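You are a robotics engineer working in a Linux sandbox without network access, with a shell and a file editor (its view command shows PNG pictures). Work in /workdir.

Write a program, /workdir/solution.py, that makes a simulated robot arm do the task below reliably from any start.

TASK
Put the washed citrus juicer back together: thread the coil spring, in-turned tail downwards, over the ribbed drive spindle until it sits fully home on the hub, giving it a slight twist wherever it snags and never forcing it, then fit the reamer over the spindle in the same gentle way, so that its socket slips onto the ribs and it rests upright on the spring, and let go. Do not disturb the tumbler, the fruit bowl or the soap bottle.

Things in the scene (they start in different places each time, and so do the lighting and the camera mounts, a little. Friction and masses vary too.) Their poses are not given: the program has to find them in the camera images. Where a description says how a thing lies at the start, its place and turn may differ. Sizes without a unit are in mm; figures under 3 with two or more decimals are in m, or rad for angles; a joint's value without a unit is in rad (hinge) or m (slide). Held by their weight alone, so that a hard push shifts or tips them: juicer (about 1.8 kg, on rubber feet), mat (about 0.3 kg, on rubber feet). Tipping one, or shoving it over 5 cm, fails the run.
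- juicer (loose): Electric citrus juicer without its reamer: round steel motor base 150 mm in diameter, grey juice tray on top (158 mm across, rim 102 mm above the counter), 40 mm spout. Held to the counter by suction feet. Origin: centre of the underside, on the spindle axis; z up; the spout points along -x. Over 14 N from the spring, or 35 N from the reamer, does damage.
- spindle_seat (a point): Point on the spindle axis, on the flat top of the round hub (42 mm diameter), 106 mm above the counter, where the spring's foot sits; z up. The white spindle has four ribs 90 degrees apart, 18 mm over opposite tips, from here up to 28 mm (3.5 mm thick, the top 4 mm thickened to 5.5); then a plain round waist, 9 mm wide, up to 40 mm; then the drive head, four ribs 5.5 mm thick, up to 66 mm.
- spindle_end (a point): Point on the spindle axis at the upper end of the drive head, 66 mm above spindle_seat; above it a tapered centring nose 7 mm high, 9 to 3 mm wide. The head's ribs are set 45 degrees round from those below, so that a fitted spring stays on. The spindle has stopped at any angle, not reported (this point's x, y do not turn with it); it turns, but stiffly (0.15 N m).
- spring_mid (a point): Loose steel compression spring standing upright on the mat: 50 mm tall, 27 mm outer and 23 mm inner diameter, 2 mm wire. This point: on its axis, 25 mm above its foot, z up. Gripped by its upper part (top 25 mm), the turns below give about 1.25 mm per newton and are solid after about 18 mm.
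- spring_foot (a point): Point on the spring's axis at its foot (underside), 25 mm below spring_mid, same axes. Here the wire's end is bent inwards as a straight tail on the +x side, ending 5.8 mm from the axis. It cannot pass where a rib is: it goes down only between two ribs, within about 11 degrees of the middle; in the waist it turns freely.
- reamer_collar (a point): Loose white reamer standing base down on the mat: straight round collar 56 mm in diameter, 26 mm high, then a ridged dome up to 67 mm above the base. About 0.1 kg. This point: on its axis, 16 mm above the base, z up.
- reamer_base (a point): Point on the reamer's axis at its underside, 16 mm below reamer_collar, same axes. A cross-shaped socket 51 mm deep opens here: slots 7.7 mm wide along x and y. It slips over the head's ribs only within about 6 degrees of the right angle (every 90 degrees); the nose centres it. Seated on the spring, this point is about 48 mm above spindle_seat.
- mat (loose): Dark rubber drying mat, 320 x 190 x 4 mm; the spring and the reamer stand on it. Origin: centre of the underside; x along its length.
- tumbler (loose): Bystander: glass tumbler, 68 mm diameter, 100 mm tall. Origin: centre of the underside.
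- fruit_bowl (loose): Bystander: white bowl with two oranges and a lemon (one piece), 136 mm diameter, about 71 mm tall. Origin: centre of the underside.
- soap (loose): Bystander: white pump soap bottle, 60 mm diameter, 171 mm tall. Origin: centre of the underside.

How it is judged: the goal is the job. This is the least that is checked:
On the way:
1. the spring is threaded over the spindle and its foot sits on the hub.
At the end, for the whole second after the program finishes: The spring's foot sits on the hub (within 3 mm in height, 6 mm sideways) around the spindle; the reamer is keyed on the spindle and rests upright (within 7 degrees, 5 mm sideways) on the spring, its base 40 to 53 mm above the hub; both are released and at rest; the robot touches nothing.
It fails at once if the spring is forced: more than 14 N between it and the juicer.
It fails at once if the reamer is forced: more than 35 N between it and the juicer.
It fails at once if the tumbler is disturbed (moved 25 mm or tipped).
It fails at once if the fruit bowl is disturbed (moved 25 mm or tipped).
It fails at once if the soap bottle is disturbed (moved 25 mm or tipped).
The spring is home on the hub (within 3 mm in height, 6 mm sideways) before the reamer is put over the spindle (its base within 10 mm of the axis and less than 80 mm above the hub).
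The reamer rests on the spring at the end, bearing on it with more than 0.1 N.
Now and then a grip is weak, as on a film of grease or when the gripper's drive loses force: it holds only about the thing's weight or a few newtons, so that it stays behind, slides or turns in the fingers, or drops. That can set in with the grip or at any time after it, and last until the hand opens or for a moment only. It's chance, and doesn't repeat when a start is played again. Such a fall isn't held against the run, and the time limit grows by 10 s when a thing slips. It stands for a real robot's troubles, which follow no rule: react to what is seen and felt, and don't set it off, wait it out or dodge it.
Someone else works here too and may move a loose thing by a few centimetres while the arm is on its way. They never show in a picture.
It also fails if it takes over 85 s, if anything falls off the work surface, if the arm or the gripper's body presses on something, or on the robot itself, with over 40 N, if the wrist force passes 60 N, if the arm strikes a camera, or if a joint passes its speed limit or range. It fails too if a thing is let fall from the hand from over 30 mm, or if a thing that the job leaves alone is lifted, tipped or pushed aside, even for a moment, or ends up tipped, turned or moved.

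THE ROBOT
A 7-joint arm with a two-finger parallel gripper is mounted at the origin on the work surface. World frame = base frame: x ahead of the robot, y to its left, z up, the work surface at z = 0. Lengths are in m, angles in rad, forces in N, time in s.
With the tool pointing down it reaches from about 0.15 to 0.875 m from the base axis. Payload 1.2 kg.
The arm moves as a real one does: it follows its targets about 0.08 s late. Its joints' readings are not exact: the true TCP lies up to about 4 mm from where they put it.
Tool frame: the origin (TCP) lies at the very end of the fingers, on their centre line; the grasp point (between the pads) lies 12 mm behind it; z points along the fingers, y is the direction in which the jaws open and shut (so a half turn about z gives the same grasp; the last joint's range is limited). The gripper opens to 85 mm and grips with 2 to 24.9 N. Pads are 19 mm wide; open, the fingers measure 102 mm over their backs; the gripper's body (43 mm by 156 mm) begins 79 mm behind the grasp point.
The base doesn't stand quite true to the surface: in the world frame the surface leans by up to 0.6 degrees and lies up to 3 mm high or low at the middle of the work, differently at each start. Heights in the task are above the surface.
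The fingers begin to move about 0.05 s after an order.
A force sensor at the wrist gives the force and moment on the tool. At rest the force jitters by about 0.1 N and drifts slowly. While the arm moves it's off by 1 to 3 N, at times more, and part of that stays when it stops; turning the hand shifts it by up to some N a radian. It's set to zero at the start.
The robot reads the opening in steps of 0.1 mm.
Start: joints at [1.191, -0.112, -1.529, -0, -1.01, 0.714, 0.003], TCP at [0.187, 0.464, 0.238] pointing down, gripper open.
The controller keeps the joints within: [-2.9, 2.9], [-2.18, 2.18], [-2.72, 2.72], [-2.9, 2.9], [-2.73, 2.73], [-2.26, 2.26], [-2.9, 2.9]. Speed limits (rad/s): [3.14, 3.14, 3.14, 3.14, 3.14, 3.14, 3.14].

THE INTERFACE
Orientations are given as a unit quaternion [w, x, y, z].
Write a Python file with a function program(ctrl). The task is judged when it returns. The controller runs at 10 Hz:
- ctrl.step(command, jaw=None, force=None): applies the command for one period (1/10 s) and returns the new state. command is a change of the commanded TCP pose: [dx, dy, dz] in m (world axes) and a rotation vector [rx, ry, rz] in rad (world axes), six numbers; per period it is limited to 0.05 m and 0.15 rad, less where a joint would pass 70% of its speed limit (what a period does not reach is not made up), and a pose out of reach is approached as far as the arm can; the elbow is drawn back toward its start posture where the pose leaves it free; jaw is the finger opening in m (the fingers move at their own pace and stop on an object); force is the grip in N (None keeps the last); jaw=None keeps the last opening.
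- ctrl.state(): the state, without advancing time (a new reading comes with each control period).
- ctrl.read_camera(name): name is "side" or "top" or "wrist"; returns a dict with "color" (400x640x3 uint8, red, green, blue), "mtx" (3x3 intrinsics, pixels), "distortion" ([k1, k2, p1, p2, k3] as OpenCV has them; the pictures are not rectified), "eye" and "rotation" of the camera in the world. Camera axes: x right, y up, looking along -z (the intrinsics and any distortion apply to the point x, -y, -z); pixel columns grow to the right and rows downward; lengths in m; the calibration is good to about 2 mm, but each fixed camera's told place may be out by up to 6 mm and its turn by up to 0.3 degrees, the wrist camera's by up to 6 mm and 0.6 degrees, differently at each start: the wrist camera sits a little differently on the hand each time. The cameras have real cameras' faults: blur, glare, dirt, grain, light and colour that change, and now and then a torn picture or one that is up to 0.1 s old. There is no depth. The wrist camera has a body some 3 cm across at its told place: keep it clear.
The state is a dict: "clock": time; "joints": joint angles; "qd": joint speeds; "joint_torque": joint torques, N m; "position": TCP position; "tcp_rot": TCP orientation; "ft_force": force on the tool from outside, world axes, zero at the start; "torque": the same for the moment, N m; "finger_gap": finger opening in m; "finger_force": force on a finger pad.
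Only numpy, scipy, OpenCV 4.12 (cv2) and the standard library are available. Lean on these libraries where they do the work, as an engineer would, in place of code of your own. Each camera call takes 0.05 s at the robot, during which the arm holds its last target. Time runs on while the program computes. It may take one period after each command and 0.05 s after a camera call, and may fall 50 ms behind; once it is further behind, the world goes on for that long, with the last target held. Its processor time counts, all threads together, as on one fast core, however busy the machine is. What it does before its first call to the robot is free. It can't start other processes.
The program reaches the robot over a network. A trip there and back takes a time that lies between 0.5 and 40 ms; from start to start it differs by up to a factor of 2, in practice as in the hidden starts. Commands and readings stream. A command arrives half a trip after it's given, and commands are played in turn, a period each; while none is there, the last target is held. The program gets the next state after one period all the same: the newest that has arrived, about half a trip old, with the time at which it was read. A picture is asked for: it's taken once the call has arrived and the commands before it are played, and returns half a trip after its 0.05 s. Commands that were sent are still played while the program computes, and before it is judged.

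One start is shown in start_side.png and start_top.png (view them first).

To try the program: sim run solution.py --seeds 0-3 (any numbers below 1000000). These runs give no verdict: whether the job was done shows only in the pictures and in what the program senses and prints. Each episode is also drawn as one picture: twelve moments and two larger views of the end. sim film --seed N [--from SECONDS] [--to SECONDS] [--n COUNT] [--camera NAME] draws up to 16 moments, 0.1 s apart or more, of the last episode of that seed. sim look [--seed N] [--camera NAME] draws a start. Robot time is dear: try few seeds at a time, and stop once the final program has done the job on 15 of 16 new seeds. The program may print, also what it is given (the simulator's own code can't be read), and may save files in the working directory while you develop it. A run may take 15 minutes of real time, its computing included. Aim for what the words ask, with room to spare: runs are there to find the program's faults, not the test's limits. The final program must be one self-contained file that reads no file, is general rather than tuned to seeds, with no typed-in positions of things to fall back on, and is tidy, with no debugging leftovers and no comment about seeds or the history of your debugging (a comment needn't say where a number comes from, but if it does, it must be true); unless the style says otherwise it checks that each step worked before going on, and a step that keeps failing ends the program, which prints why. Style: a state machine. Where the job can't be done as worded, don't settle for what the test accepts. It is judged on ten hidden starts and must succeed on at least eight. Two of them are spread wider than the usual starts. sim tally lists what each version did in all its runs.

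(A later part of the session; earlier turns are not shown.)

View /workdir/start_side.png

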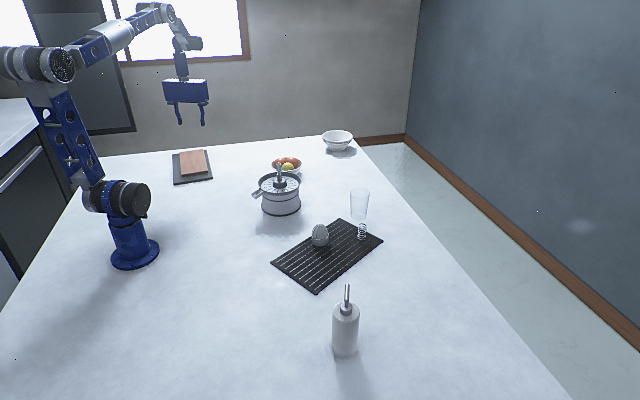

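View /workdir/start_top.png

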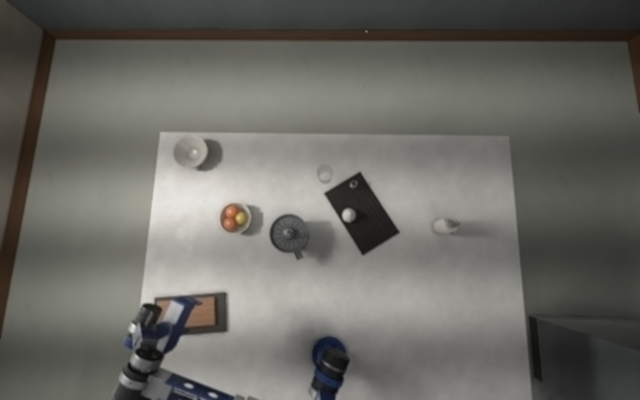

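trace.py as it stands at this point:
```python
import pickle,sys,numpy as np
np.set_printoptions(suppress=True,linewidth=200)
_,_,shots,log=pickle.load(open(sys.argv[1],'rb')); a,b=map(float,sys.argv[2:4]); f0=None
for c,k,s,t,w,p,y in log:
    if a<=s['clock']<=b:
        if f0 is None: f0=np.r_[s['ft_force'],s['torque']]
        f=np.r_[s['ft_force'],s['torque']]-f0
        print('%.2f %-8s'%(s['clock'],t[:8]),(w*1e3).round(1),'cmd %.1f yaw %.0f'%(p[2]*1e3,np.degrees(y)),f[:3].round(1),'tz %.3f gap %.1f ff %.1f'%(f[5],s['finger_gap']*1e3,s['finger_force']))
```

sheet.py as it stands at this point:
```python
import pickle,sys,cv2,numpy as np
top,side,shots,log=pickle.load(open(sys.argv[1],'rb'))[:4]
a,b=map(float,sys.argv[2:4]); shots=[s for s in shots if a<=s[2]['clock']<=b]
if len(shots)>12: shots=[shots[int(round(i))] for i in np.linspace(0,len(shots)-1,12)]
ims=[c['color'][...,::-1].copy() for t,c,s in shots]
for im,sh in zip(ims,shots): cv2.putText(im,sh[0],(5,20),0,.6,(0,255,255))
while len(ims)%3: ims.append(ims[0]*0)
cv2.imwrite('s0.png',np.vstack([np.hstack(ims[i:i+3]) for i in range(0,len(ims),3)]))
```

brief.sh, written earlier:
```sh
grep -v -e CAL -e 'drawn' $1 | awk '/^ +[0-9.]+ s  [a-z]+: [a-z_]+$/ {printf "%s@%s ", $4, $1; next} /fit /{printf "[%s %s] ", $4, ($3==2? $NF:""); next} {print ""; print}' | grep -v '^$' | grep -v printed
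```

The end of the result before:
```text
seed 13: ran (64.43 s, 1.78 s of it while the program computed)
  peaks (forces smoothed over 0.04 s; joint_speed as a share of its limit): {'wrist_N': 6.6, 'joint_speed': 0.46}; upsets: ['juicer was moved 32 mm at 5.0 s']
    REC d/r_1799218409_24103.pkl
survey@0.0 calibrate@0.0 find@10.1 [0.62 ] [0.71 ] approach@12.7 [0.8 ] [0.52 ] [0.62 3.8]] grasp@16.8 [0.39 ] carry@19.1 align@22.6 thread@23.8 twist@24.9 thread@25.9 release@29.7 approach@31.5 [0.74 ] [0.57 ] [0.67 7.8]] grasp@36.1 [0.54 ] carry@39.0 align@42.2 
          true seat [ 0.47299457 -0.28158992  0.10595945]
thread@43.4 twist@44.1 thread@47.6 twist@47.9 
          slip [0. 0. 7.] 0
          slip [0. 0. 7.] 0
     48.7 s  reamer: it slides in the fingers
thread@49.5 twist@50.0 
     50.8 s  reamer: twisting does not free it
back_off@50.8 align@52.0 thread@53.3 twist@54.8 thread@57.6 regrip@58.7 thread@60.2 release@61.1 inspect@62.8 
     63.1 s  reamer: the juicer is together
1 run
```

```bash
cd /workdir && grep -e fit -e slip out.txt; python3 trace.py d/r_1799218409_24103.pkl 38 64 | awk 'NR%2==0'
```

```bash
cd /workdir && python3 sheet.py d/r_1799218409_24103.pkl 38 50; ls pics | tail -3
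```

```text
          fit x 1 0.62 [633.1 145.7   4. ]
          fit x 1 0.71 [680.5  43.1   4. ]
          fit x 1 0.8 [632.4 145.9   4. ]
          fit x 1 0.52 [633.4 145.4   4. ]
          fit x 2 0.62 [633.1 145.7   3.8]
          fit x 1 0.39 [633.1 145.7   3.8]
          fit x 1 0.74 [679.   42.6   4. ]
          fit x 1 0.57 [680.   44.6   4. ]
          fit x 2 0.67 [680.5  43.8   7.8]
          fit x 1 0.54 [680.5  43.8   7.8]
          slip [0. 0. 7.] 0
          slip [0. 0. 7.] 0
38.22 grasp    [207.4 325.2 -98.3] cmd -95.6 yaw -54 [ 0.3  0.1 -0.9] tz 0.008 gap 54.6 ff 3.1
38.42 grasp    [204.5 325.1 -95.7] cmd -88.2 yaw -54 [-0.4 -0.8 -1.2] tz 0.004 gap 54.6 ff 2.8
38.62 grasp    [206.3 325.2 -90.7] cmd -88.2 yaw -54 [-0.2  0.2 -1.3] tz 0.013 gap 54.5 ff 20.0
38.82 grasp    [207.  325.3 -89. ] cmd -88.2 yaw -54 [ 0.2 -0.1 -1.5] tz 0.018 gap 54.5 ff 20.0
39.02 grasp    [207.3 325.3 -88.3] cmd -88.2 yaw -54 [ 0.1  0.1 -1.6] tz 0.014 gap 54.5 ff 20.0
39.27 carry    [206.7 325.3 -81.7] cmd -71.9 yaw -54 [ 0.1 -0.2 -1.7] tz 0.007 gap 54.5 ff 20.0
39.48 carry    [207.7 325.4 -48.9] cmd -31.9 yaw -54 [-1.6 -0.5 -2.6] tz 0.008 gap 54.5 ff 20.0
39.67 carry    [208.3 325.5  -0.6] cmd 18.2 yaw -54 [ 0.9  2.6 -2.6] tz 0.008 gap 54.5 ff 20.0
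39.88 carry    [208.5 325.5  49.3] cmd 64.8 yaw -54 [-1.6  1.1 -1.5] tz 0.009 gap 54.5 ff 20.0
40.08 carry    [208.5 325.5  87.4] cmd 94.7 yaw -54 [ 0.4  0.2 -1.4] tz 0.014 gap 54.5 ff 20.0
40.27 carry    [207.6 325.2  99.6] cmd 99.0 yaw -54 [ 0.2  0.3 -1.2] tz 0.007 gap 54.5 ff 20.0
40.48 carry    [201.4 314.6 101.2] cmd 99.0 yaw -56 [ 0.2 -0.2 -0.5] tz 0.011 gap 54.5 ff 20.0
40.67 carry    [184.1 287.9  99.9] cmd 99.0 yaw -61 [ 0.5 -0.2 -0.1] tz 0.027 gap 54.5 ff 20.0
40.88 carry    [160.1 250.   99.9] cmd 99.0 yaw -67 [ 0.4 -0.6 -0.5] tz 0.007 gap 54.5 ff 20.0
41.08 carry    [131.5 205.  100.2] cmd 99.0 yaw -73 [ 1.3 -0.8 -2.1] tz 0.014 gap 54.5 ff 20.0
41.27 carry    [100.7 156.6 100.3] cmd 99.0 yaw -80 [-1.2 -0.8 -1.7] tz 0.021 gap 54.5 ff 20.0
41.48 carry    [ 69.9 108.3 100.4] cmd 99.0 yaw -87 [-1.   0.9 -1.8] tz 0.017 gap 54.5 ff 20.0
41.67 carry    [ 40.3  61.3 100.4] cmd 99.0 yaw -92 [-1.7 -1.4 -3.9] tz 0.013 gap 54.5 ff 20.0
41.88 carry    [ 17.5  27.3 100.4] cmd 99.0 yaw -97 [ 0.   1.3 -1.6] tz 0.022 gap 54.5 ff 20.0
42.08 carry    [  3.2   5.2 100. ] cmd 99.0 yaw -99 [ 0.5 -1.  -1.7] tz 0.020 gap 54.5 ff 20.0
42.27 align    [-0.5 -0.7 99.4] cmd 99.0 yaw -100 [ 0.2 -0.7 -1.6] tz 0.013 gap 54.5 ff 20.0
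42.48 align    [-0.1 -0.  99.3] cmd 99.0 yaw -100 [ 0.4 -0.7 -1.6] tz 0.013 gap 54.5 ff 20.0
42.74 align    [-0.   0.3 96.9] cmd 93.6 yaw -100 [ 0.1 -0.2 -1.5] tz 0.021 gap 54.5 ff 20.0
42.94 align    [ 0.   0.3 88.7] cmd 83.5 yaw -100 [ 0.5 -0.4 -1.1] tz 0.024 gap 54.5 ff 20.0
43.14 align    [-0.   0.4 80.1] cmd 78.0 yaw -100 [ 0.5 -0.5 -1.6] tz 0.022 gap 54.5 ff 20.0
43.34 align    [ 0.3  0.2 78.3] cmd 78.0 yaw -100 [ 0.1 -0.5 -1.5] tz 0.022 gap 54.5 ff 20.0
43.54 thread   [-2.5 -0.9 77.5] cmd 76.0 yaw -100 [ 0.4 -0.8 -1.2] tz 0.013 gap 54.5 ff 20.0
43.74 thread   [ 1.1  0.  73.7] cmd 72.0 yaw -100 [ 0.6 -0.6 -1.4] tz 0.025 gap 54.5 ff 20.0
44.00 thread   [ 1.4  1.7 70.2] cmd 69.0 yaw -100 [ 0.  -0.7 -0.3] tz 0.016 gap 54.5 ff 20.0
44.20 twist    [ 1.3  1.4 69.9] cmd 68.0 yaw -97 [0.9 1.3 4.9] tz -0.005 gap 54.5 ff 20.0
44.40 twist    [ 0.5  1.  69.9] cmd 68.7 yaw -93 [0.1 2.4 5.2] tz -0.005 gap 54.5 ff 20.0
44.67 twist    [-0.6  0.3 69.8] cmd 69.5 yaw -89 [-0.5  1.6  4.6] tz 0.001 gap 54.5 ff 20.0
44.87 twist    [-1.2 -0.4 69.8] cmd 70.0 yaw -85 [-0.8  1.2  3.9] tz -0.002 gap 54.5 ff 20.0
45.12 twist    [-1.4 -0.8 69.7] cmd 70.5 yaw -81 [0.1 0.4 4.6] tz 0.002 gap 54.5 ff 20.0
45.33 twist    [-1.4 -1.  69.8] cmd 71.1 yaw -77 [-0.7  1.   3.9] tz 0.012 gap 54.5 ff 20.0
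45.59 twist    [-1.2 -1.3 69.9] cmd 71.5 yaw -73 [-0.6  0.4  3.6] tz -0.000 gap 54.5 ff 20.0
45.79 twist    [-1.  -1.8 69.9] cmd 71.8 yaw -69 [-0.   0.2  2.7] tz 0.001 gap 54.5 ff 20.0
46.06 twist    [-0.8 -1.7 70. ] cmd 72.0 yaw -64 [-0.8 -0.7  1.7] tz 0.011 gap 54.5 ff 20.0
46.26 twist    [-0.8 -1.4 70. ] cmd 71.9 yaw -60 [-1.  -0.3  2.5] tz 0.005 gap 54.5 ff 20.0
46.52 twist    [-0.6 -1.3 70. ] cmd 72.0 yaw -56 [-1.1 -1.   2.2] tz 0.010 gap 54.5 ff 20.0
46.73 twist    [-0.4 -1.2 70. ] cmd 72.0 yaw -52 [-1.9 -0.4  1.5] tz 0.012 gap 54.5 ff 20.0
46.99 twist    [-0.2 -0.8 70. ] cmd 71.8 yaw -48 [-2.1 -2.3  0.9] tz 0.013 gap 54.5 ff 20.0
47.19 twist    [-0.3 -0.6 70. ] cmd 71.6 yaw -44 [-2.2 -2.   1.2] tz -0.002 gap 54.5 ff 20.0
47.46 twist    [ 2.3 -0.9 70.4] cmd 71.3 yaw -40 [-0.7 -2.1 -0.4] tz 0.011 gap 54.5 ff 20.0
47.66 thread   [ 2.8 -0.2 71.7] cmd 70.1 yaw -38 [-0.1 -1.8 -0.5] tz 0.021 gap 54.5 ff 20.0
47.86 thread   [ 2.3 -0.6 70.5] cmd 68.1 yaw -38 [-0.2 -2.4  0.3] tz 0.011 gap 54.5 ff 20.0
48.12 twist    [ 1.8 -0.5 70.1] cmd 68.0 yaw -34 [ 1.6 -1.7  2.7] tz 0.011 gap 54.5 ff 20.0
48.39 twist    [ 1.1 -0.2 70. ] cmd 68.0 yaw -29 [ 1.  -1.5  3.1] tz 0.007 gap 54.5 ff 20.0
48.59 twist    [ 0.7  0.  70. ] cmd 68.3 yaw -25 [ 1.1 -1.7  3.4] tz 0.008 gap 54.5 ff 20.0
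48.92 it slide [ 0.3  0.2 63. ] cmd 66.1 yaw -21 [ 1.6 -0.8  2.2] tz -0.004 gap 54.5 ff 20.0
49.12 it slide [-5.4  3.2 63. ] cmd 66.1 yaw -17 [-0.4 -0.8  3.1] tz -0.002 gap 54.5 ff 20.0
49.38 it slide [-5.7  3.5 63.2] cmd 66.2 yaw -13 [-1.3  0.4  0.3] tz -0.023 gap 54.5 ff 20.0
49.58 thread   [-4.3  1.2 63.2] cmd 65.1 yaw -11 [-2.4  0.2 -0.6] tz -0.012 gap 54.5 ff 20.0
49.78 thread   [ 2.4  1.9 63.6] cmd 63.1 yaw -11 [-0.3  0.2 -0.5] tz -0.018 gap 54.5 ff 20.0
50.04 thread   [ 2.3  1.7 63.1] cmd 61.1 yaw -11 [-0.1  0.1  2.3] tz -0.013 gap 54.5 ff 20.0
50.24 twist    [ 1.5  1.4 63. ] cmd 61.2 yaw -7 [0.5 1.6 3.3] tz -0.021 gap 54.5 ff 20.0
50.51 twist    [-0.7  0.4 62.9] cmd 61.6 yaw -3 [-0.   1.2  3.9] tz -0.018 gap 54.5 ff 20.0
50.71 twist    [-2.1 -0.5 62.8] cmd 62.0 yaw 2 [-0.8  1.   3.1] tz -0.017 gap 54.5 ff 20.0
50.91 back_off [-2.4 -0.7 62.8] cmd 64.9 yaw 4 [-0.4  0.5  1.8] tz -0.023 gap 54.5 ff 20.0
51.11 back_off [-3.4 -0.5 70.2] cmd 79.6 yaw 4 [-1.2 -0.  -2.7] tz -0.020 gap 54.5 ff 20.0
51.31 back_off [-0.7 -2.2 84.5] cmd 89.0 yaw 4 [-0.9 -0.2 -1.4] tz -0.028 gap 54.5 ff 20.0
51.51 back_off [-0.8 -2.1 87.4] cmd 89.0 yaw 10 [-1.1  1.  -1.1] tz -0.022 gap 54.5 ff 20.0
51.71 back_off [-0.9 -2.  87.6] cmd 89.0 yaw 25 [-1.1  1.5 -1. ] tz -0.027 gap 54.5 ff 20.0
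51.91 back_off [-0.7 -1.6 87.9] cmd 89.0 yaw 36 [-1.1  0.7 -1.2] tz -0.041 gap 54.5 ff 20.0
52.11 align    [-0.6 -1.3 88. ] cmd 89.0 yaw 38 [-1.3 -0.  -1.6] tz -0.037 gap 54.5 ff 20.0
52.31 align    [-0.4 -0.8 88.7] cmd 89.0 yaw 38 [-1.4  0.3 -1.8] tz -0.035 gap 54.5 ff 20.0
52.51 align    [-0.2 -0.3 89.2] cmd 89.0 yaw 38 [-1.2 -0.  -1.8] tz -0.035 gap 54.5 ff 20.0
52.77 align    [ 3.   0.8 87.4] cmd 80.9 yaw 38 [-1.  -0.2 -1.4] tz -0.034 gap 54.5 ff 20.0
52.97 align    [-0.3  1.  78.7] cmd 78.0 yaw 38 [-1.6  0.4 -1.7] tz -0.037 gap 54.5 ff 20.0
53.17 align    [ 0.4 -1.  78.3] cmd 78.0 yaw 38 [-1.3 -0.  -1.3] tz -0.032 gap 54.5 ff 20.0
53.37 thread   [-0.  -1.4 77.6] cmd 76.0 yaw 38 [-1.6 -0.2 -1.7] tz -0.029 gap 54.5 ff 20.0
53.57 thread   [-0.7 -1.  73.8] cmd 72.0 yaw 38 [-1.6 -0.1 -1.3] tz -0.044 gap 54.5 ff 20.0
53.83 thread   [-0.4 -0.3 70.6] cmd 69.0 yaw 38 [-1.3  0.2 -1.8] tz -0.041 gap 54.5 ff 20.0
54.03 thread   [-0.1 -0.  68.9] cmd 67.0 yaw 38 [-0.9 -0.3 -1. ] tz -0.041 gap 54.5 ff 20.0
54.29 thread   [-0.1  0.1 66.1] cmd 65.0 yaw 38 [-1.2  0.6 -1.6] tz -0.041 gap 54.5 ff 20.0
54.49 thread   [-0.1  0.1 63.7] cmd 63.0 yaw 38 [-1.   0.5 -1.3] tz -0.033 gap 54.5 ff 20.0
54.76 thread   [-0.1  0.1 63. ] cmd 61.0 yaw 38 [-1.8  0.4  2.6] tz -0.041 gap 54.5 ff 20.0
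54.96 twist    [ 0.2 -0.1 63. ] cmd 61.5 yaw 34 [-2.7  0.1  4.3] tz -0.029 gap 54.5 ff 20.0
55.23 twist    [ 0.4 -0.4 63. ] cmd 62.2 yaw 30 [-2.2 -0.   3.5] tz -0.025 gap 54.5 ff 20.0
55.42 twist    [ 0.4 -0.6 63. ] cmd 62.6 yaw 26 [-1.2 -0.2  3.4] tz -0.022 gap 54.5 ff 20.0
55.69 twist    [ 0.4 -0.8 63. ] cmd 63.0 yaw 22 [-0.7 -0.   4.8] tz -0.012 gap 54.5 ff 20.0
55.89 twist    [ 0.3 -0.9 63. ] cmd 63.8 yaw 18 [-1.3  0.2  3.7] tz -0.022 gap 54.5 ff 20.0
56.16 twist    [ 0.2 -0.7 63. ] cmd 64.3 yaw 13 [-0.9 -1.1  2.3] tz -0.017 gap 54.5 ff 20.0
56.36 twist    [-0.2  0.3 63. ] cmd 64.4 yaw 9 [-1.5 -0.3  2. ] tz -0.015 gap 54.5 ff 20.0
56.62 twist    [-0.5  0.8 63. ] cmd 64.5 yaw 5 [-0.2  0.2  1.9] tz -0.022 gap 54.5 ff 20.0
56.83 twist    [-0.8  1.2 63. ] cmd 64.5 yaw 1 [-0.3  0.   1.2] tz -0.014 gap 54.5 ff 20.0
57.09 twist    [-1.2  1.4 62.9] cmd 64.5 yaw -3 [0.3 0.7 1.4] tz -0.010 gap 54.5 ff 20.0
57.29 twist    [-1.3  1.5 62.8] cmd 64.4 yaw -7 [-0.3  0.6  0.7] tz -0.003 gap 54.5 ff 20.0
57.56 twist    [-1.2  0.8 61.3] cmd 64.1 yaw -11 [-0.7  0.7 -1.6] tz -0.018 gap 54.5 ff 20.0
57.76 thread   [-0.5  0.2 62. ] cmd 62.1 yaw -11 [-0.6 -0.  -1.2] tz -0.006 gap 54.5 ff 20.0
58.02 thread   [-0.2 -0.  60.8] cmd 60.1 yaw -11 [-1.   0.  -1.3] tz -0.003 gap 54.5 ff 20.0
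58.23 thread   [-0.2 -0.  58.9] cmd 58.1 yaw -11 [-1.2  0.4 -1.2] tz -0.021 gap 54.5 ff 20.0
58.48 thread   [-0.2 -0.  56.6] cmd 55.1 yaw -11 [-0.9  0.1 -0.8] tz -0.007 gap 54.5 ff 20.0
58.68 thread   [-0.2  0.  53.4] cmd 51.1 yaw -11 [-1.1 -0.1 -0.8] tz -0.010 gap 54.5 ff 20.0
58.88 regrip   [ 1.  -0.3 52.3] cmd 51.1 yaw -11 [-1.   0.2 -0.8] tz -0.007 gap 62.1 ff 0.0
59.08 regrip   [ 0.8 -0.2 58.9] cmd 56.0 yaw -11 [-0.9  0.2 -0.3] tz -0.015 gap 63.0 ff 0.0
59.28 regrip   [-0.2  0.2 52. ] cmd 50.0 yaw -11 [-1.1  0.4 -1.1] tz -0.009 gap 63.0 ff 0.0
59.48 regrip   [-0.1  0.1 49.8] cmd 50.0 yaw -11 [-0.6  0.4 -0.4] tz -0.011 gap 60.9 ff 0.0
59.68 regrip   [-0.1 -0.1 49.8] cmd 50.0 yaw -11 [-0.6  0.4 -0.7] tz -0.010 gap 54.5 ff 20.0
59.88 regrip   [-0.1 -0.1 49.8] cmd 54.0 yaw -11 [-0.3  0.2 -0.7] tz -0.016 gap 54.5 ff 20.0
60.08 regrip   [-1.2  0.5 51. ] cmd 54.0 yaw -11 [-0.8  0.2 -1.7] tz -0.006 gap 54.5 ff 20.0
60.28 thread   [-0.6  0.1 52.1] cmd 53.0 yaw -11 [-0.8  0.2 -1.7] tz -0.014 gap 54.5 ff 20.0
60.48 thread   [-0.2 -0.1 52.1] cmd 51.0 yaw -11 [-0.8  0.1 -1.5] tz -0.019 gap 54.5 ff 20.0
60.75 thread   [ 0.3 -0.5 51.7] cmd 49.0 yaw -11 [-0.8  0.3 -1.4] tz -0.012 gap 54.5 ff 20.0
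60.95 thread   [ 0.3 -0.4 49.3] cmd 47.0 yaw -11 [-0.5  0.2 -0.2] tz -0.011 gap 54.5 ff 20.0
61.27 release  [ 0.2 -0.4 47.6] cmd 47.2 yaw -11 [-0.9  0.3  1.3] tz -0.011 gap 54.5 ff 20.0
61.48 release  [ 0.2 -0.4 47.5] cmd 49.6 yaw -11 [-0.8  0.3  1.1] tz -0.020 gap 54.5 ff 20.0
61.67 release  [-1.1  0.4 48.4] cmd 50.8 yaw -11 [-1.   0.3 -0.1] tz -0.008 gap 56.6 ff 0.0
61.88 release  [-1.9  0.8 49.3] cmd 50.8 yaw -11 [-0.2  0.4 -1. ] tz -0.013 gap 80.1 ff 0.0
62.08 release  [-0.2 -0.  59.8] cmd 62.8 yaw -11 [-0.8  0.1 -0.8] tz -0.008 gap 84.6 ff 0.0
62.27 release  [-0.2  0.  71.1] cmd 82.0 yaw -11 [-1.4  0.1 -1.5] tz -0.012 gap 84.7 ff 0.0
62.48 release  [ 0.2 -0.2 97.1] cmd 107.8 yaw -11 [-1.6  1.5 -1. ] tz -0.015 gap 84.7 ff 0.0
62.67 release  [  0.3  -0.3 120.9] cmd 127.0 yaw -11 [-0.2 -0.4  0. ] tz -0.011 gap 84.7 ff 0.0
62.88 inspect  [  0.   -0.1 130. ] cmd 130.0 yaw -11 [-0.6  0.5 -0.4] tz -0.010 gap 84.7 ff 0.0
63.08 inspect  [ -0.3   0.1 130. ] cmd 130.0 yaw -11 [-0.7  0.2 -0.8] tz -0.011 gap 84.7 ff 0.0
```

```text
look_9.png
part_0_2.png
part_1_9.png
```

View /workdir/s0.png

```bash
cd /workdir && cat > heights.py <<'E'
import pickle,sys,numpy as np
for f in sys.argv[1:]:
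    _,_,shots,log=pickle.load(open(f,'rb')); prev=None; out=[]
    for c,k,st,txt,w,p,y in log:
        if txt!=prev and txt in('twist','release'): out.append('%s %.1f'%(txt,w[2]*1000))
        prev=txt
    print(f,out)
E
cat solution.py rec.py > dev.py; sim run dev.py --seeds 100-103 > out.txt; bash brief.sh out.txt; grep 'x 2' out.txt; python3 heights.py $(grep -o 'd/r_.*pkl' out.txt)
```

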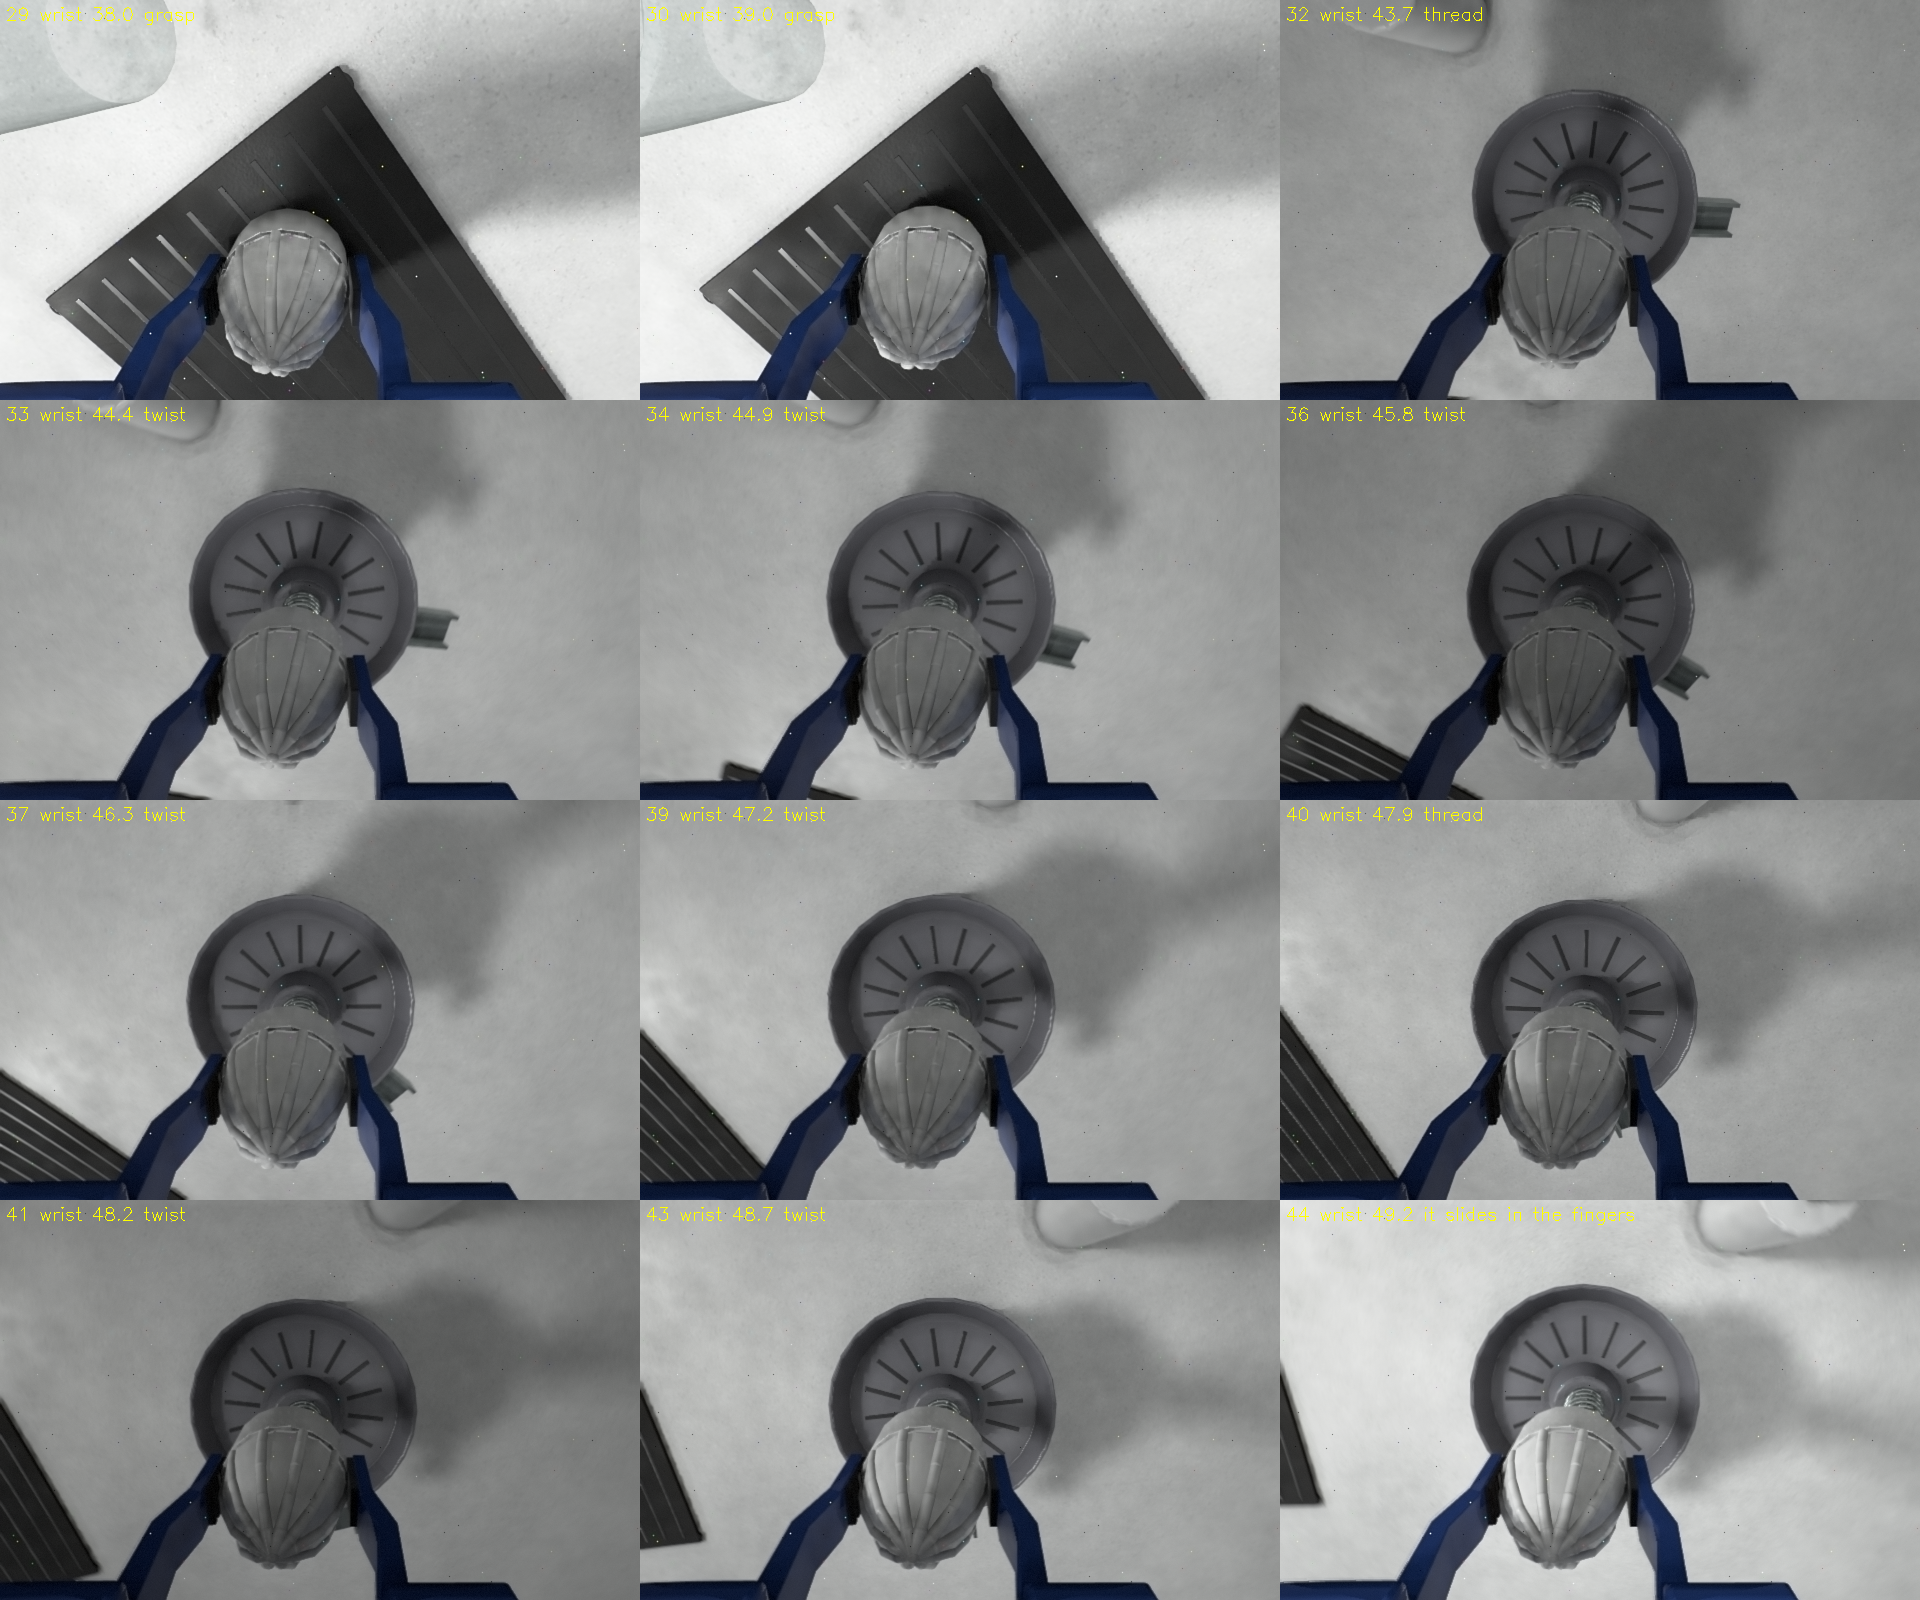

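```text
seed 100: ran (49.47 s, 2.18 s of it while the program computed)
  peaks (forces smoothed over 0.04 s; joint_speed as a share of its limit): {'wrist_N': 4.83, 'joint_speed': 0.55}
    REC d/r_1799218576_28108.pkl
survey@0.0 calibrate@0.0 find@9.3 [0.49 ] [0.69 ] approach@11.6 [0.74 ] [0.68 ] [0.61 3.5]] grasp@15.7 [0.62 ] carry@17.9 align@20.7 thread@22.0 twist@22.9 thread@24.4 twist@26.7 thread@28.3 release@30.0 approach@31.8 [0.67 ] [0.56 ] [0.61 2.5]] grasp@35.7 [0.41 ] carry@38.7 align@41.3 thread@42.9 twist@44.1 thread@44.7 release@46.5 inspect@47.8 
     48.1 s  reamer: the juicer is together
seed 101: ran (57.09 s, 2.39 s of it while the program computed)
  peaks (forces smoothed over 0.04 s; joint_speed as a share of its limit): {'wrist_N': 6.55, 'joint_speed': 0.46}
    REC d/r_1799218576_28106.pkl
survey@0.0 calibrate@0.0 find@10.4 [0.78 ] [0.66 ] approach@12.7 [0.77 ] [0.72 ] [0.73 6.2]] grasp@17.8 [0.73 ] carry@19.9 align@22.5 thread@23.8 twist@26.9 thread@28.4 release@30.1 approach@31.8 [0.69 ] [0.53 ] [0.59 8.2]] grasp@35.6 [0.48 ] carry@38.5 align@40.9 thread@42.1 twist@42.9 
     48.7 s  reamer: twisting does not free it
back_off@48.7 align@49.8 thread@51.0 twist@51.9 thread@52.2 release@54.0 inspect@55.3 
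     55.7 s  reamer: the juicer is together
seed 102: ran (67.06 s, 2.56 s of it while the program computed)
  peaks (forces smoothed over 0.04 s; joint_speed as a share of its limit): {'wrist_N': 5.82, 'joint_speed': 0.5}; upsets: ['juicer was moved 26 mm at 6.2 s']
    REC d/r_1799218576_28107.pkl
survey@0.0 calibrate@0.0 
      9.7 s  spring: the views of the tray disagree
calibrate@9.7 find@14.7 [0.55 ] [0.59 ] approach@17.6 [0.69 ] [0.52 ] [0.61 ]] grasp@21.3 [0.54 ] carry@23.7 align@27.0 thread@28.2 twist@29.2 thread@31.0 twist@33.3 thread@35.2 release@36.9 approach@38.6 [0.63 ] [0.6 ] [0.62 2.8]] grasp@43.6 [0.47 ] carry@46.5 align@49.7 thread@51.0 twist@52.1 thread@56.8 twist@56.9 
     58.0 s  reamer: twisting does not free it
back_off@58.0 align@59.0 thread@60.6 release@63.7 inspect@65.4 
     65.7 s  reamer: the juicer is together
seed 103: ran (53.4 s, 2.38 s of it while the program computed)
  peaks (forces smoothed over 0.04 s; joint_speed as a share of its limit): {'wrist_N': 5.71, 'joint_speed': 0.46}; upsets: ['juicer was moved 18 mm at 6.0 s']
    REC d/r_1799218576_28109.pkl
survey@0.0 calibrate@0.0 find@10.8 [0.52 ] [0.7 ] approach@13.4 [0.68 ] [0.54 ] [0.6 6.2]] grasp@17.4 [0.41 ] carry@19.6 align@22.9 thread@24.5 twist@25.5 thread@25.9 release@29.8 approach@31.4 [0.72 ] [0.58 ] [0.66 ]] grasp@36.3 [0.52 ] carry@39.2 align@42.1 thread@43.7 
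          slip [0.  0.  4.5] 0
          slip [0.  0.  4.5] 0
     44.0 s  reamer: it slides in the fingers
twist@44.0 thread@45.9 regrip@47.6 thread@49.0 release@50.1 inspect@51.7 
     52.0 s  reamer: the juicer is together
4 run
          fit x 2 0.61 [ 548.2 -128.2    3.5]
          fit x 2 0.61 [600.9 -58.    2.5]
          fit x 2 0.73 [655.6 142.5   6.2]
          fit x 2 0.59 [559.7 113.8   8.2]
          fit x 2 0.61 [ 572.2 -271.7    3. ]
          fit x 2 0.62 [ 501.  -252.5    2.8]
          fit x 2 0.6 [579.1 142.3   6.2]
          fit x 2 0.66 [570.5  60.2   9. ]
d/r_1799218576_28108.pkl ['twist 63.3', 'twist 25.4', 'release -2.5', 'twist 64.9', 'release 46.1']
d/r_1799218576_28106.pkl ['twist 25.1', 'release -2.8', 'twist 68.8', 'twist 68.1', 'release 50.2']
d/r_1799218576_28107.pkl ['twist 63.2', 'twist 23.5', 'release -3.4', 'twist 66.1', 'twist 66.1', 'release 45.8']
d/r_1799218576_28109.pkl ['twist 63.3', 'release -3.0', 'twist 68.2', 'release 47.1']
```

```bash
cd /workdir && grep -e fit -e '^seed' out.txt; python3 trace.py d/r_1799218576_28106.pkl 42 55 | awk 'NR%2==0'; echo; python3 trace.py d/r_1799218576_28107.pkl 51.5 65 | awk 'NR%2==0'
```

```text
seed 100: ran (49.47 s, 2.18 s of it while the program computed)
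          fit x 1 0.49 [ 546.2 -128.2    4. ]
          fit x 1 0.69 [602.4 -58.3   4. ]
          fit x 1 0.74 [ 548.7 -128.4    4. ]
          fit x 1 0.68 [ 547.4 -127.7    4. ]
          fit x 2 0.61 [ 548.2 -128.2    3.5]
          fit x 1 0.62 [ 547.2 -128.2    3.5]
          fit x 1 0.67 [600.9 -58.5   4. ]
          fit x 1 0.56 [601.7 -58.    4. ]
          fit x 2 0.61 [600.9 -58.    2.5]
          fit x 1 0.41 [600.9 -57.    2.5]
seed 101: ran (57.09 s, 2.39 s of it while the program computed)
          fit x 1 0.78 [655.9 142.7   4. ]
          fit x 1 0.66 [559.7 113.3   4. ]
          fit x 1 0.77 [656.4 142.7   4. ]
          fit x 1 0.72 [656.1 141.2   4. ]
          fit x 2 0.73 [655.6 142.5   6.2]
          fit x 1 0.73 [655.6 142.5   6.2]
          fit x 1 0.69 [560.2 112.3   4. ]
          fit x 1 0.53 [559.2 112.8   4. ]
          fit x 2 0.59 [559.7 113.8   8.2]
          fit x 1 0.48 [559.7 113.8   8.2]
seed 102: ran (67.06 s, 2.56 s of it while the program computed)
          fit x 1 0.55 [ 572.4 -271.7    4. ]
          fit x 1 0.59 [ 501.5 -252.3    4. ]
          fit x 1 0.69 [ 571.9 -271.7    4. ]
          fit x 1 0.52 [ 572.2 -272.2    4. ]
          fit x 2 0.61 [ 572.2 -271.7    3. ]
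          fit x 1 0.54 [ 572.2 -271.7    3. ]
          fit x 1 0.63 [ 501.5 -252.     4. ]
          fit x 1 0.6 [ 501.5 -252.5    4. ]
          fit x 2 0.62 [ 501.  -252.5    2.8]
          fit x 1 0.47 [ 501.  -252.5    2.8]
seed 103: ran (53.4 s, 2.38 s of it while the program computed)
          fit x 1 0.52 [578.3 143.8   4. ]
          fit x 1 0.7 [569.   58.9   4. ]
          fit x 1 0.68 [579.1 142.3   4. ]
          fit x 1 0.54 [579.6 143.3   4. ]
          fit x 2 0.6 [579.1 142.3   6.2]
          fit x 1 0.41 [579.1 142.3   6.2]
          fit x 1 0.72 [570.8  59.7   4. ]
          fit x 1 0.58 [568.5  59.2   4. ]
          fit x 2 0.66 [570.5  60.2   9. ]
          fit x 1 0.52 [570.5  60.2   9. ]
seed 100 drawn, picture: /workdir/pics/film_41_100.png
seed 101 drawn, picture: /workdir/pics/film_41_101.png
seed 102 drawn, picture: /workdir/pics/film_41_102.png
seed 103 drawn, picture: /workdir/pics/film_41_103.png
42.12 align    [ 0.1  0.3 78. ] cmd 78.0 yaw 60 [ 0.1 -0.1 -0. ] tz -0.015 gap 55.4 ff 20.0
42.32 thread   [ 0.   0.3 75.8] cmd 74.0 yaw 60 [ 0.3  0.5 -0.4] tz -0.001 gap 55.4 ff 20.0
42.58 thread   [-0.3  0.3 71.5] cmd 70.0 yaw 60 [-0.  -0.3 -0.2] tz -0.001 gap 55.4 ff 20.0
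42.78 thread   [-0.2  0.4 68.9] cmd 68.0 yaw 60 [-0.3  0.1  1.8] tz -0.008 gap 55.4 ff 20.0
43.05 twist    [ 0.3  0.2 68.8] cmd 67.0 yaw 58 [-0.9  0.1  5.2] tz -0.009 gap 55.4 ff 20.0
43.25 twist    [ 1.  -0.  68.8] cmd 67.4 yaw 53 [-0.8  0.5  4.8] tz 0.003 gap 55.4 ff 20.0
43.52 twist    [ 1.3 -0.3 68.7] cmd 67.9 yaw 49 [-0.5  0.8  7.2] tz -0.002 gap 55.4 ff 20.0
43.72 twist    [ 1.3 -0.4 68.7] cmd 68.8 yaw 45 [-0.1 -0.2  6. ] tz -0.015 gap 55.4 ff 20.0
43.98 twist    [ 1.2 -0.5 68.7] cmd 69.5 yaw 41 [-0.7 -0.1  5.4] tz 0.009 gap 55.4 ff 20.0
44.17 twist    [ 1.  -0.7 68.6] cmd 70.0 yaw 37 [1.  0.5 5.5] tz 0.007 gap 55.4 ff 20.0
44.43 twist    [ 0.2 -0.7 68.7] cmd 70.3 yaw 33 [0.9 0.7 4. ] tz 0.003 gap 55.4 ff 20.0
44.63 twist    [-0.3 -0.4 68.6] cmd 70.4 yaw 29 [ 1.1 -0.8  3.7] tz -0.002 gap 55.4 ff 20.0
44.89 twist    [-0.8  0.4 68.7] cmd 70.4 yaw 25 [ 0.8 -0.2  1.9] tz -0.013 gap 55.4 ff 20.0
45.09 twist    [-0.9  0.8 68.7] cmd 70.0 yaw 20 [1.6 0.9 2.1] tz -0.012 gap 55.4 ff 20.0
45.35 twist    [-1.   1.1 68.8] cmd 69.8 yaw 16 [2.1 0.1 2.1] tz -0.001 gap 55.4 ff 20.0
45.55 twist    [-1.1  1.8 68.8] cmd 69.6 yaw 12 [ 1.5 -0.1  2.7] tz -0.004 gap 55.4 ff 20.0
45.81 twist    [-0.8  2.1 68.8] cmd 69.3 yaw 8 [ 1.9 -0.1  3.6] tz -0.000 gap 55.4 ff 20.0
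46.01 twist    [-0.3  2.  68.8] cmd 69.3 yaw 4 [0.9 0.  2.6] tz -0.022 gap 55.4 ff 20.0
46.27 twist    [ 0.1  1.2 68.8] cmd 69.1 yaw -0 [1.3 0.2 3.2] tz -0.024 gap 55.4 ff 20.0
46.47 twist    [ 0.4  0.5 68.8] cmd 69.0 yaw -4 [1.6 0.8 2.9] tz -0.006 gap 55.4 ff 20.0
46.73 twist    [ 0.5 -0.3 68.8] cmd 69.0 yaw -8 [ 0.9 -0.4  3.8] tz -0.018 gap 55.4 ff 20.0
46.92 twist    [ 0.5 -0.7 68.8] cmd 68.9 yaw -13 [ 1.2 -0.5  2.6] tz -0.019 gap 55.4 ff 20.0
47.18 twist    [ 0.5 -0.9 68.8] cmd 68.8 yaw -17 [ 1.  -0.7  2.5] tz -0.031 gap 55.4 ff 20.0
47.38 twist    [ 0.5 -0.9 68.8] cmd 68.7 yaw -21 [ 1.5 -0.2  3.7] tz -0.023 gap 55.4 ff 20.0
47.64 twist    [ 0.5 -1.  68.8] cmd 68.7 yaw -25 [ 0.9 -0.6  3.1] tz -0.034 gap 55.4 ff 20.0
47.84 twist    [ 0.3 -1.1 68.8] cmd 68.6 yaw -29 [ 1.2 -0.4  2.7] tz -0.034 gap 55.4 ff 20.0
48.10 twist    [ 0.1 -1.1 68.8] cmd 68.5 yaw -33 [ 1.  -0.3  3.9] tz -0.030 gap 55.4 ff 20.0
48.30 twist    [-0.2 -1.1 68.8] cmd 68.6 yaw -37 [ 1.3 -1.2  3.4] tz -0.039 gap 55.4 ff 20.0
48.56 twist    [-0.4 -1.1 68.8] cmd 68.6 yaw -41 [ 1.1 -0.7  3.2] tz -0.047 gap 55.4 ff 20.0
48.76 back_off [-0.6 -0.9 68.8] cmd 71.8 yaw -43 [ 1.8 -1.3  3.1] tz -0.048 gap 55.4 ff 20.0
48.96 back_off [-5.6  1.4 74.9] cmd 85.9 yaw -43 [ 0.6  0.1 -0.6] tz -0.047 gap 55.4 ff 20.0
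49.16 back_off [-1.1  2.  87.9] cmd 89.1 yaw -45 [ 1.4 -0.8 -0.4] tz -0.020 gap 55.4 ff 20.0
49.36 back_off [-1.8  2.  88.5] cmd 89.1 yaw -57 [ 2.1 -2.2  0.1] tz -0.053 gap 55.4 ff 20.0
49.56 back_off [-1.6  2.  88.9] cmd 89.1 yaw -71 [ 0.2 -2.7 -0. ] tz -0.063 gap 55.4 ff 20.0
49.76 back_off [-1.5  1.9 89.2] cmd 89.1 yaw -78 [ 0.8 -1.9 -0.3] tz -0.084 gap 55.4 ff 20.0
49.96 align    [-1.3  1.5 89.5] cmd 89.1 yaw -78 [ 1.2 -1.5 -0.3] tz -0.085 gap 55.4 ff 20.0
50.16 align    [-0.6  0.5 89.9] cmd 89.1 yaw -78 [ 1.3 -1.5  0. ] tz -0.080 gap 55.4 ff 20.0
50.42 align    [-0.2  0.  89.9] cmd 86.1 yaw -78 [ 1.2 -1.9 -0.2] tz -0.084 gap 55.4 ff 20.0
50.62 align    [ 3.  -0.6 83.8] cmd 78.0 yaw -78 [ 0.9 -1.5 -0.4] tz -0.082 gap 55.4 ff 20.0
50.82 align    [ 0.5 -0.2 78.8] cmd 78.0 yaw -78 [ 1.1 -2.5  0.2] tz -0.073 gap 55.4 ff 20.0
51.02 align    [ 1.  -0.3 78.3] cmd 78.0 yaw -78 [ 1.1 -1.7  0.2] tz -0.082 gap 55.4 ff 20.0
51.22 thread   [ 0.3 -0.2 75.8] cmd 74.0 yaw -78 [ 1.2 -1.7 -0.5] tz -0.081 gap 55.4 ff 20.0
51.48 thread   [-0.3 -0.  71.3] cmd 70.0 yaw -78 [ 1.1 -1.4  0.1] tz -0.080 gap 55.4 ff 20.0
51.67 thread   [-0.2 -0.1 68.8] cmd 68.0 yaw -78 [ 1.1 -2.  -0.3] tz -0.077 gap 55.4 ff 20.0
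51.93 thread   [-0.1 -0.1 68.2] cmd 66.0 yaw -78 [ 0.2 -1.5  5.2] tz -0.087 gap 55.4 ff 20.0
52.13 twist    [-0.2 -0.1 67.8] cmd 66.6 yaw -74 [-0.6 -1.3  5.3] tz -0.085 gap 55.4 ff 20.0
52.40 thread   [ 0.3 -0.2 65.1] cmd 65.8 yaw -72 [ 1.4 -2.   0.2] tz -0.072 gap 55.4 ff 20.0
52.60 thread   [ 0.3 -0.3 64. ] cmd 63.8 yaw -72 [ 1.1 -1.9 -0.1] tz -0.075 gap 55.4 ff 20.0
52.87 thread   [ 0.2 -0.3 62.5] cmd 61.8 yaw -72 [ 1.6 -2.   0.2] tz -0.074 gap 55.4 ff 20.0
53.07 thread   [ 0.2 -0.3 60.6] cmd 59.8 yaw -72 [ 1.4 -1.7  0.3] tz -0.073 gap 55.4 ff 20.0
53.33 thread   [ 0.2 -0.2 58.7] cmd 57.8 yaw -72 [ 1.6 -2.5  0.2] tz -0.074 gap 55.4 ff 20.0
53.53 thread   [ 0.2 -0.3 56.4] cmd 54.8 yaw -72 [ 1.8 -2.6  0.2] tz -0.063 gap 55.4 ff 20.0
53.80 thread   [ 0.2 -0.4 52.7] cmd 51.8 yaw -72 [ 1.9 -2.8  0.2] tz -0.071 gap 55.4 ff 20.0
54.00 thread   [ 0.2 -0.4 51.1] cmd 49.8 yaw -72 [ 1.9 -2.4  1.6] tz -0.069 gap 55.4 ff 20.0
54.33 release  [-2.   2.7 49.3] cmd 49.8 yaw -72 [ 0.8 -1.5  1.4] tz -0.063 gap 68.4 ff 0.0
54.52 release  [-0.2  3.9 49.2] cmd 49.8 yaw -72 [ 1.  -1.6  1.2] tz -0.075 gap 84.2 ff 0.0
54.73 release  [-2.   3.1 59.3] cmd 69.9 yaw -72 [ 1.5 -1.7 -0.1] tz -0.089 gap 84.7 ff 0.0
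54.92 release  [-0.5  0.1 80. ] cmd 94.4 yaw -72 [ 2.2 -1.8  0.8] tz -0.067 gap 84.7 ff 0.0

51.64 thread   [-0.  -0.5 68.8] cmd 68.0 yaw 82 [0.2 0.1 0.4] tz 0.008 gap 55.5 ff 20.0
51.90 thread   [-0.1 -0.2 66.7] cmd 66.0 yaw 82 [0.3 0.4 0.1] tz 0.004 gap 55.5 ff 20.0
52.10 thread   [ 0.  -0.1 66.1] cmd 64.0 yaw 82 [0.2 0.1 3.5] tz 0.003 gap 55.5 ff 20.0
52.30 twist    [ 0.3  0.  66.1] cmd 64.3 yaw 78 [-1.4  0.8  5.7] tz 0.014 gap 55.5 ff 20.0
52.56 twist    [ 0.5  0.1 66.1] cmd 64.8 yaw 74 [-1.4 -0.2  5.5] tz 0.012 gap 55.5 ff 20.0
52.76 twist    [ 0.7  0.2 66. ] cmd 65.4 yaw 70 [-0.4  0.6  5.4] tz 0.017 gap 55.5 ff 20.0
53.02 twist    [ 0.7  0.2 66. ] cmd 65.9 yaw 66 [ 0.8 -0.4  6.4] tz 0.021 gap 55.5 ff 20.0
53.22 twist    [ 0.8  0.2 66. ] cmd 66.5 yaw 61 [0.4 0.  6.2] tz 0.026 gap 55.5 ff 20.0
53.48 twist    [ 0.6  0.2 66.1] cmd 67.0 yaw 57 [1.6 0.  4.8] tz 0.011 gap 55.5 ff 20.0
53.67 twist    [-0.1  0.  66. ] cmd 67.2 yaw 53 [1.3 1.1 3.7] tz 0.005 gap 55.5 ff 20.0
53.93 twist    [-1.  -0.1 66. ] cmd 67.3 yaw 49 [1.  1.  3.1] tz 0.002 gap 55.5 ff 20.0
54.13 twist    [-1.8 -0.2 65.9] cmd 67.2 yaw 45 [0.5 0.6 2.7] tz 0.016 gap 55.5 ff 20.0
54.39 twist    [-2.3 -0.3 65.9] cmd 67.1 yaw 41 [-0.   0.9  3.5] tz 0.007 gap 55.5 ff 20.0
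54.59 twist    [-2.2 -0.3 65.9] cmd 67.2 yaw 37 [-0.2  1.   4.5] tz 0.008 gap 55.5 ff 20.0
54.85 twist    [-2.  -0.3 66. ] cmd 67.3 yaw 33 [0.6 0.3 2.5] tz 0.002 gap 55.5 ff 20.0
55.05 twist    [-1.4 -0.1 65.7] cmd 67.1 yaw 28 [-0.7  0.6  1.8] tz 0.009 gap 55.5 ff 20.0
55.32 twist    [-0.8 -0.  65.7] cmd 66.7 yaw 24 [-0.6  0.1  2.9] tz 0.003 gap 55.5 ff 20.0
55.52 twist    [-0.2  0.1 65.8] cmd 66.5 yaw 20 [-0.4  0.5  3.6] tz 0.016 gap 55.5 ff 20.0
55.78 twist    [ 0.2  0.1 66. ] cmd 66.4 yaw 16 [-0.7 -0.1  3. ] tz 0.007 gap 55.5 ff 20.0
55.98 twist    [ 0.7  0.1 66.1] cmd 66.4 yaw 12 [-0.6  0.6  3.2] tz 0.010 gap 55.5 ff 20.0
56.25 twist    [ 1.   0.1 66.1] cmd 66.3 yaw 8 [0.1 0.1 3.9] tz 0.009 gap 55.5 ff 20.0
56.45 twist    [ 1.3  0.1 66.1] cmd 66.3 yaw 4 [-0.8  0.7  3. ] tz 0.011 gap 55.5 ff 20.0
56.72 twist    [ 1.4  0.1 66.2] cmd 66.4 yaw -0 [0.1 0.5 2.6] tz 0.013 gap 55.5 ff 20.0
56.92 thread   [ 1.2  0.1 66.2] cmd 65.3 yaw -2 [0.1 0.2 2.6] tz 0.003 gap 55.5 ff 20.0
57.12 twist    [ 1.1  0.  66.1] cmd 65.2 yaw -7 [0.7 0.7 3.5] tz 0.013 gap 55.5 ff 20.0
57.38 twist    [ 1.  -0.  66.1] cmd 65.2 yaw -11 [0.6 0.7 4.2] tz 0.003 gap 55.5 ff 20.0
57.58 twist    [ 0.6 -0.2 66.2] cmd 65.3 yaw -15 [1.3 0.4 3.7] tz 0.005 gap 55.5 ff 20.0
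57.85 twist    [ 0.1 -0.3 66.1] cmd 65.3 yaw -19 [ 0.8 -0.8  3.8] tz 0.012 gap 55.5 ff 20.0
58.05 back_off [-0.7 -0.3 66.1] cmd 69.1 yaw -21 [1.  0.6 3.2] tz -0.000 gap 55.5 ff 20.0
58.25 back_off [-7.3 -3.  73.5] cmd 85.3 yaw -21 [-1.5  1.1 -0.9] tz 0.007 gap 55.5 ff 20.0
58.45 back_off [-2.6 -1.8 87.8] cmd 89.0 yaw -23 [ 0.5 -0.   0.3] tz -0.001 gap 55.5 ff 20.0
58.65 back_off [-3.3  0.8 88.7] cmd 89.0 yaw -35 [ 0.6 -0.4 -0.6] tz 0.009 gap 55.5 ff 20.0
58.85 back_off [-3.1  2.  89.7] cmd 89.0 yaw -49 [ 0.9 -0.  -1.2] tz 0.006 gap 55.5 ff 20.0
59.05 back_off [-2.8  2.6 90.5] cmd 89.0 yaw -55 [-0.1  0.6  0.5] tz 0.000 gap 55.5 ff 20.0
59.25 align    [-2.2  2.7 90.5] cmd 89.0 yaw -55 [ 0.2  0.4 -0.1] tz 0.006 gap 55.5 ff 20.0
59.45 align    [-1.1  1.4 89.5] cmd 89.0 yaw -55 [ 0.1  0.8 -0.6] tz -0.004 gap 55.5 ff 20.0
59.65 align    [-0.5  0.3 89.1] cmd 89.0 yaw -55 [0.1 0.5 0. ] tz -0.004 gap 55.5 ff 20.0
59.91 align    [-0.1  0.  89. ] cmd 86.2 yaw -55 [ 0.4  0.5 -0.1] tz 0.002 gap 55.5 ff 20.0
60.11 align    [ 2.7  0.6 83.1] cmd 78.0 yaw -55 [ 0.9  0.3 -0.8] tz -0.001 gap 55.5 ff 20.0
60.31 align    [ 0.5  0.  78.7] cmd 78.0 yaw -55 [ 0.2  0.4 -0. ] tz 0.006 gap 55.5 ff 20.0
60.51 align    [ 1.   0.1 78.2] cmd 78.0 yaw -55 [ 0.4  0.4 -0.2] tz 0.001 gap 55.5 ff 20.0
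60.71 thread   [ 0.6  0.  77.5] cmd 76.0 yaw -55 [ 0.1  0.4 -0.1] tz 0.007 gap 55.5 ff 20.0
60.91 thread   [ 0.1 -0.1 73.8] cmd 72.0 yaw -55 [0.6 0.7 0.6] tz 0.009 gap 55.5 ff 20.0
61.17 thread   [-0.1 -0.1 69.9] cmd 69.0 yaw -55 [ 0.1  0.2 -0.6] tz 0.002 gap 55.5 ff 20.0
61.37 thread   [-0.1 -0.1 67.8] cmd 67.0 yaw -55 [ 0.4  0.6 -0. ] tz -0.004 gap 55.5 ff 20.0
61.62 thread   [-0.  -0.1 65.9] cmd 65.0 yaw -55 [0.6 0.6 0.1] tz 0.008 gap 55.5 ff 20.0
61.83 thread   [-0.1 -0.2 63.8] cmd 63.0 yaw -55 [ 0.   0.3 -0.1] tz 0.006 gap 55.5 ff 20.0
62.08 thread   [-0.  -0.2 61.8] cmd 61.0 yaw -55 [ 0.4  0.3 -0.3] tz 0.005 gap 55.5 ff 20.0
62.28 thread   [-0.1 -0.2 59.8] cmd 59.0 yaw -55 [0.8 0.4 0.3] tz 0.001 gap 55.5 ff 20.0
62.54 thread   [-0.  -0.2 57.9] cmd 57.0 yaw -55 [0.1 0.4 0.3] tz 0.006 gap 55.5 ff 20.0
62.74 thread   [-0.  -0.2 54.6] cmd 53.0 yaw -55 [-0.2  0.2  0.5] tz 0.004 gap 55.5 ff 20.0
63.00 thread   [-0.1 -0.1 51.8] cmd 51.0 yaw -55 [0.1 0.3 0.2] tz -0.006 gap 55.5 ff 20.0
63.20 thread   [-0.1 -0.  49.8] cmd 49.0 yaw -55 [0.5 0.4 0.3] tz 0.003 gap 55.5 ff 20.0
63.47 thread   [-0.2 -0.  48.4] cmd 47.0 yaw -55 [0.2 0.3 1.1] tz -0.003 gap 55.5 ff 20.0
63.67 thread   [-0.1 -0.  46.6] cmd 45.0 yaw -55 [0.5 0.3 2.5] tz 0.003 gap 55.5 ff 20.0
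63.99 release  [-0.1 -0.  45.8] cmd 47.4 yaw -55 [0.2 0.2 3.2] tz 0.011 gap 55.5 ff 20.0
64.19 release  [-0.2 -0.1 46.1] cmd 49.8 yaw -55 [0.2 0.2 2.2] tz 0.011 gap 55.5 ff 20.0
64.39 release  [-1.5 -0.4 47.2] cmd 49.8 yaw -55 [0.1 0.8 1.3] tz 0.001 gap 68.5 ff 0.0
64.59 release  [-0.7 -0.2 48.3] cmd 49.8 yaw -55 [0.2 0.2 0.7] tz 0.006 gap 84.2 ff 0.0
64.79 release  [-0.3 -0.1 62. ] cmd 70.0 yaw -55 [0.3 0.4 0.3] tz 0.002 gap 84.7 ff 0.0
64.99 release  [ 0.1  0.  83.8] cmd 94.4 yaw -55 [0.3 0.3 0.8] tz 0.004 gap 84.7 ff 0.0
```

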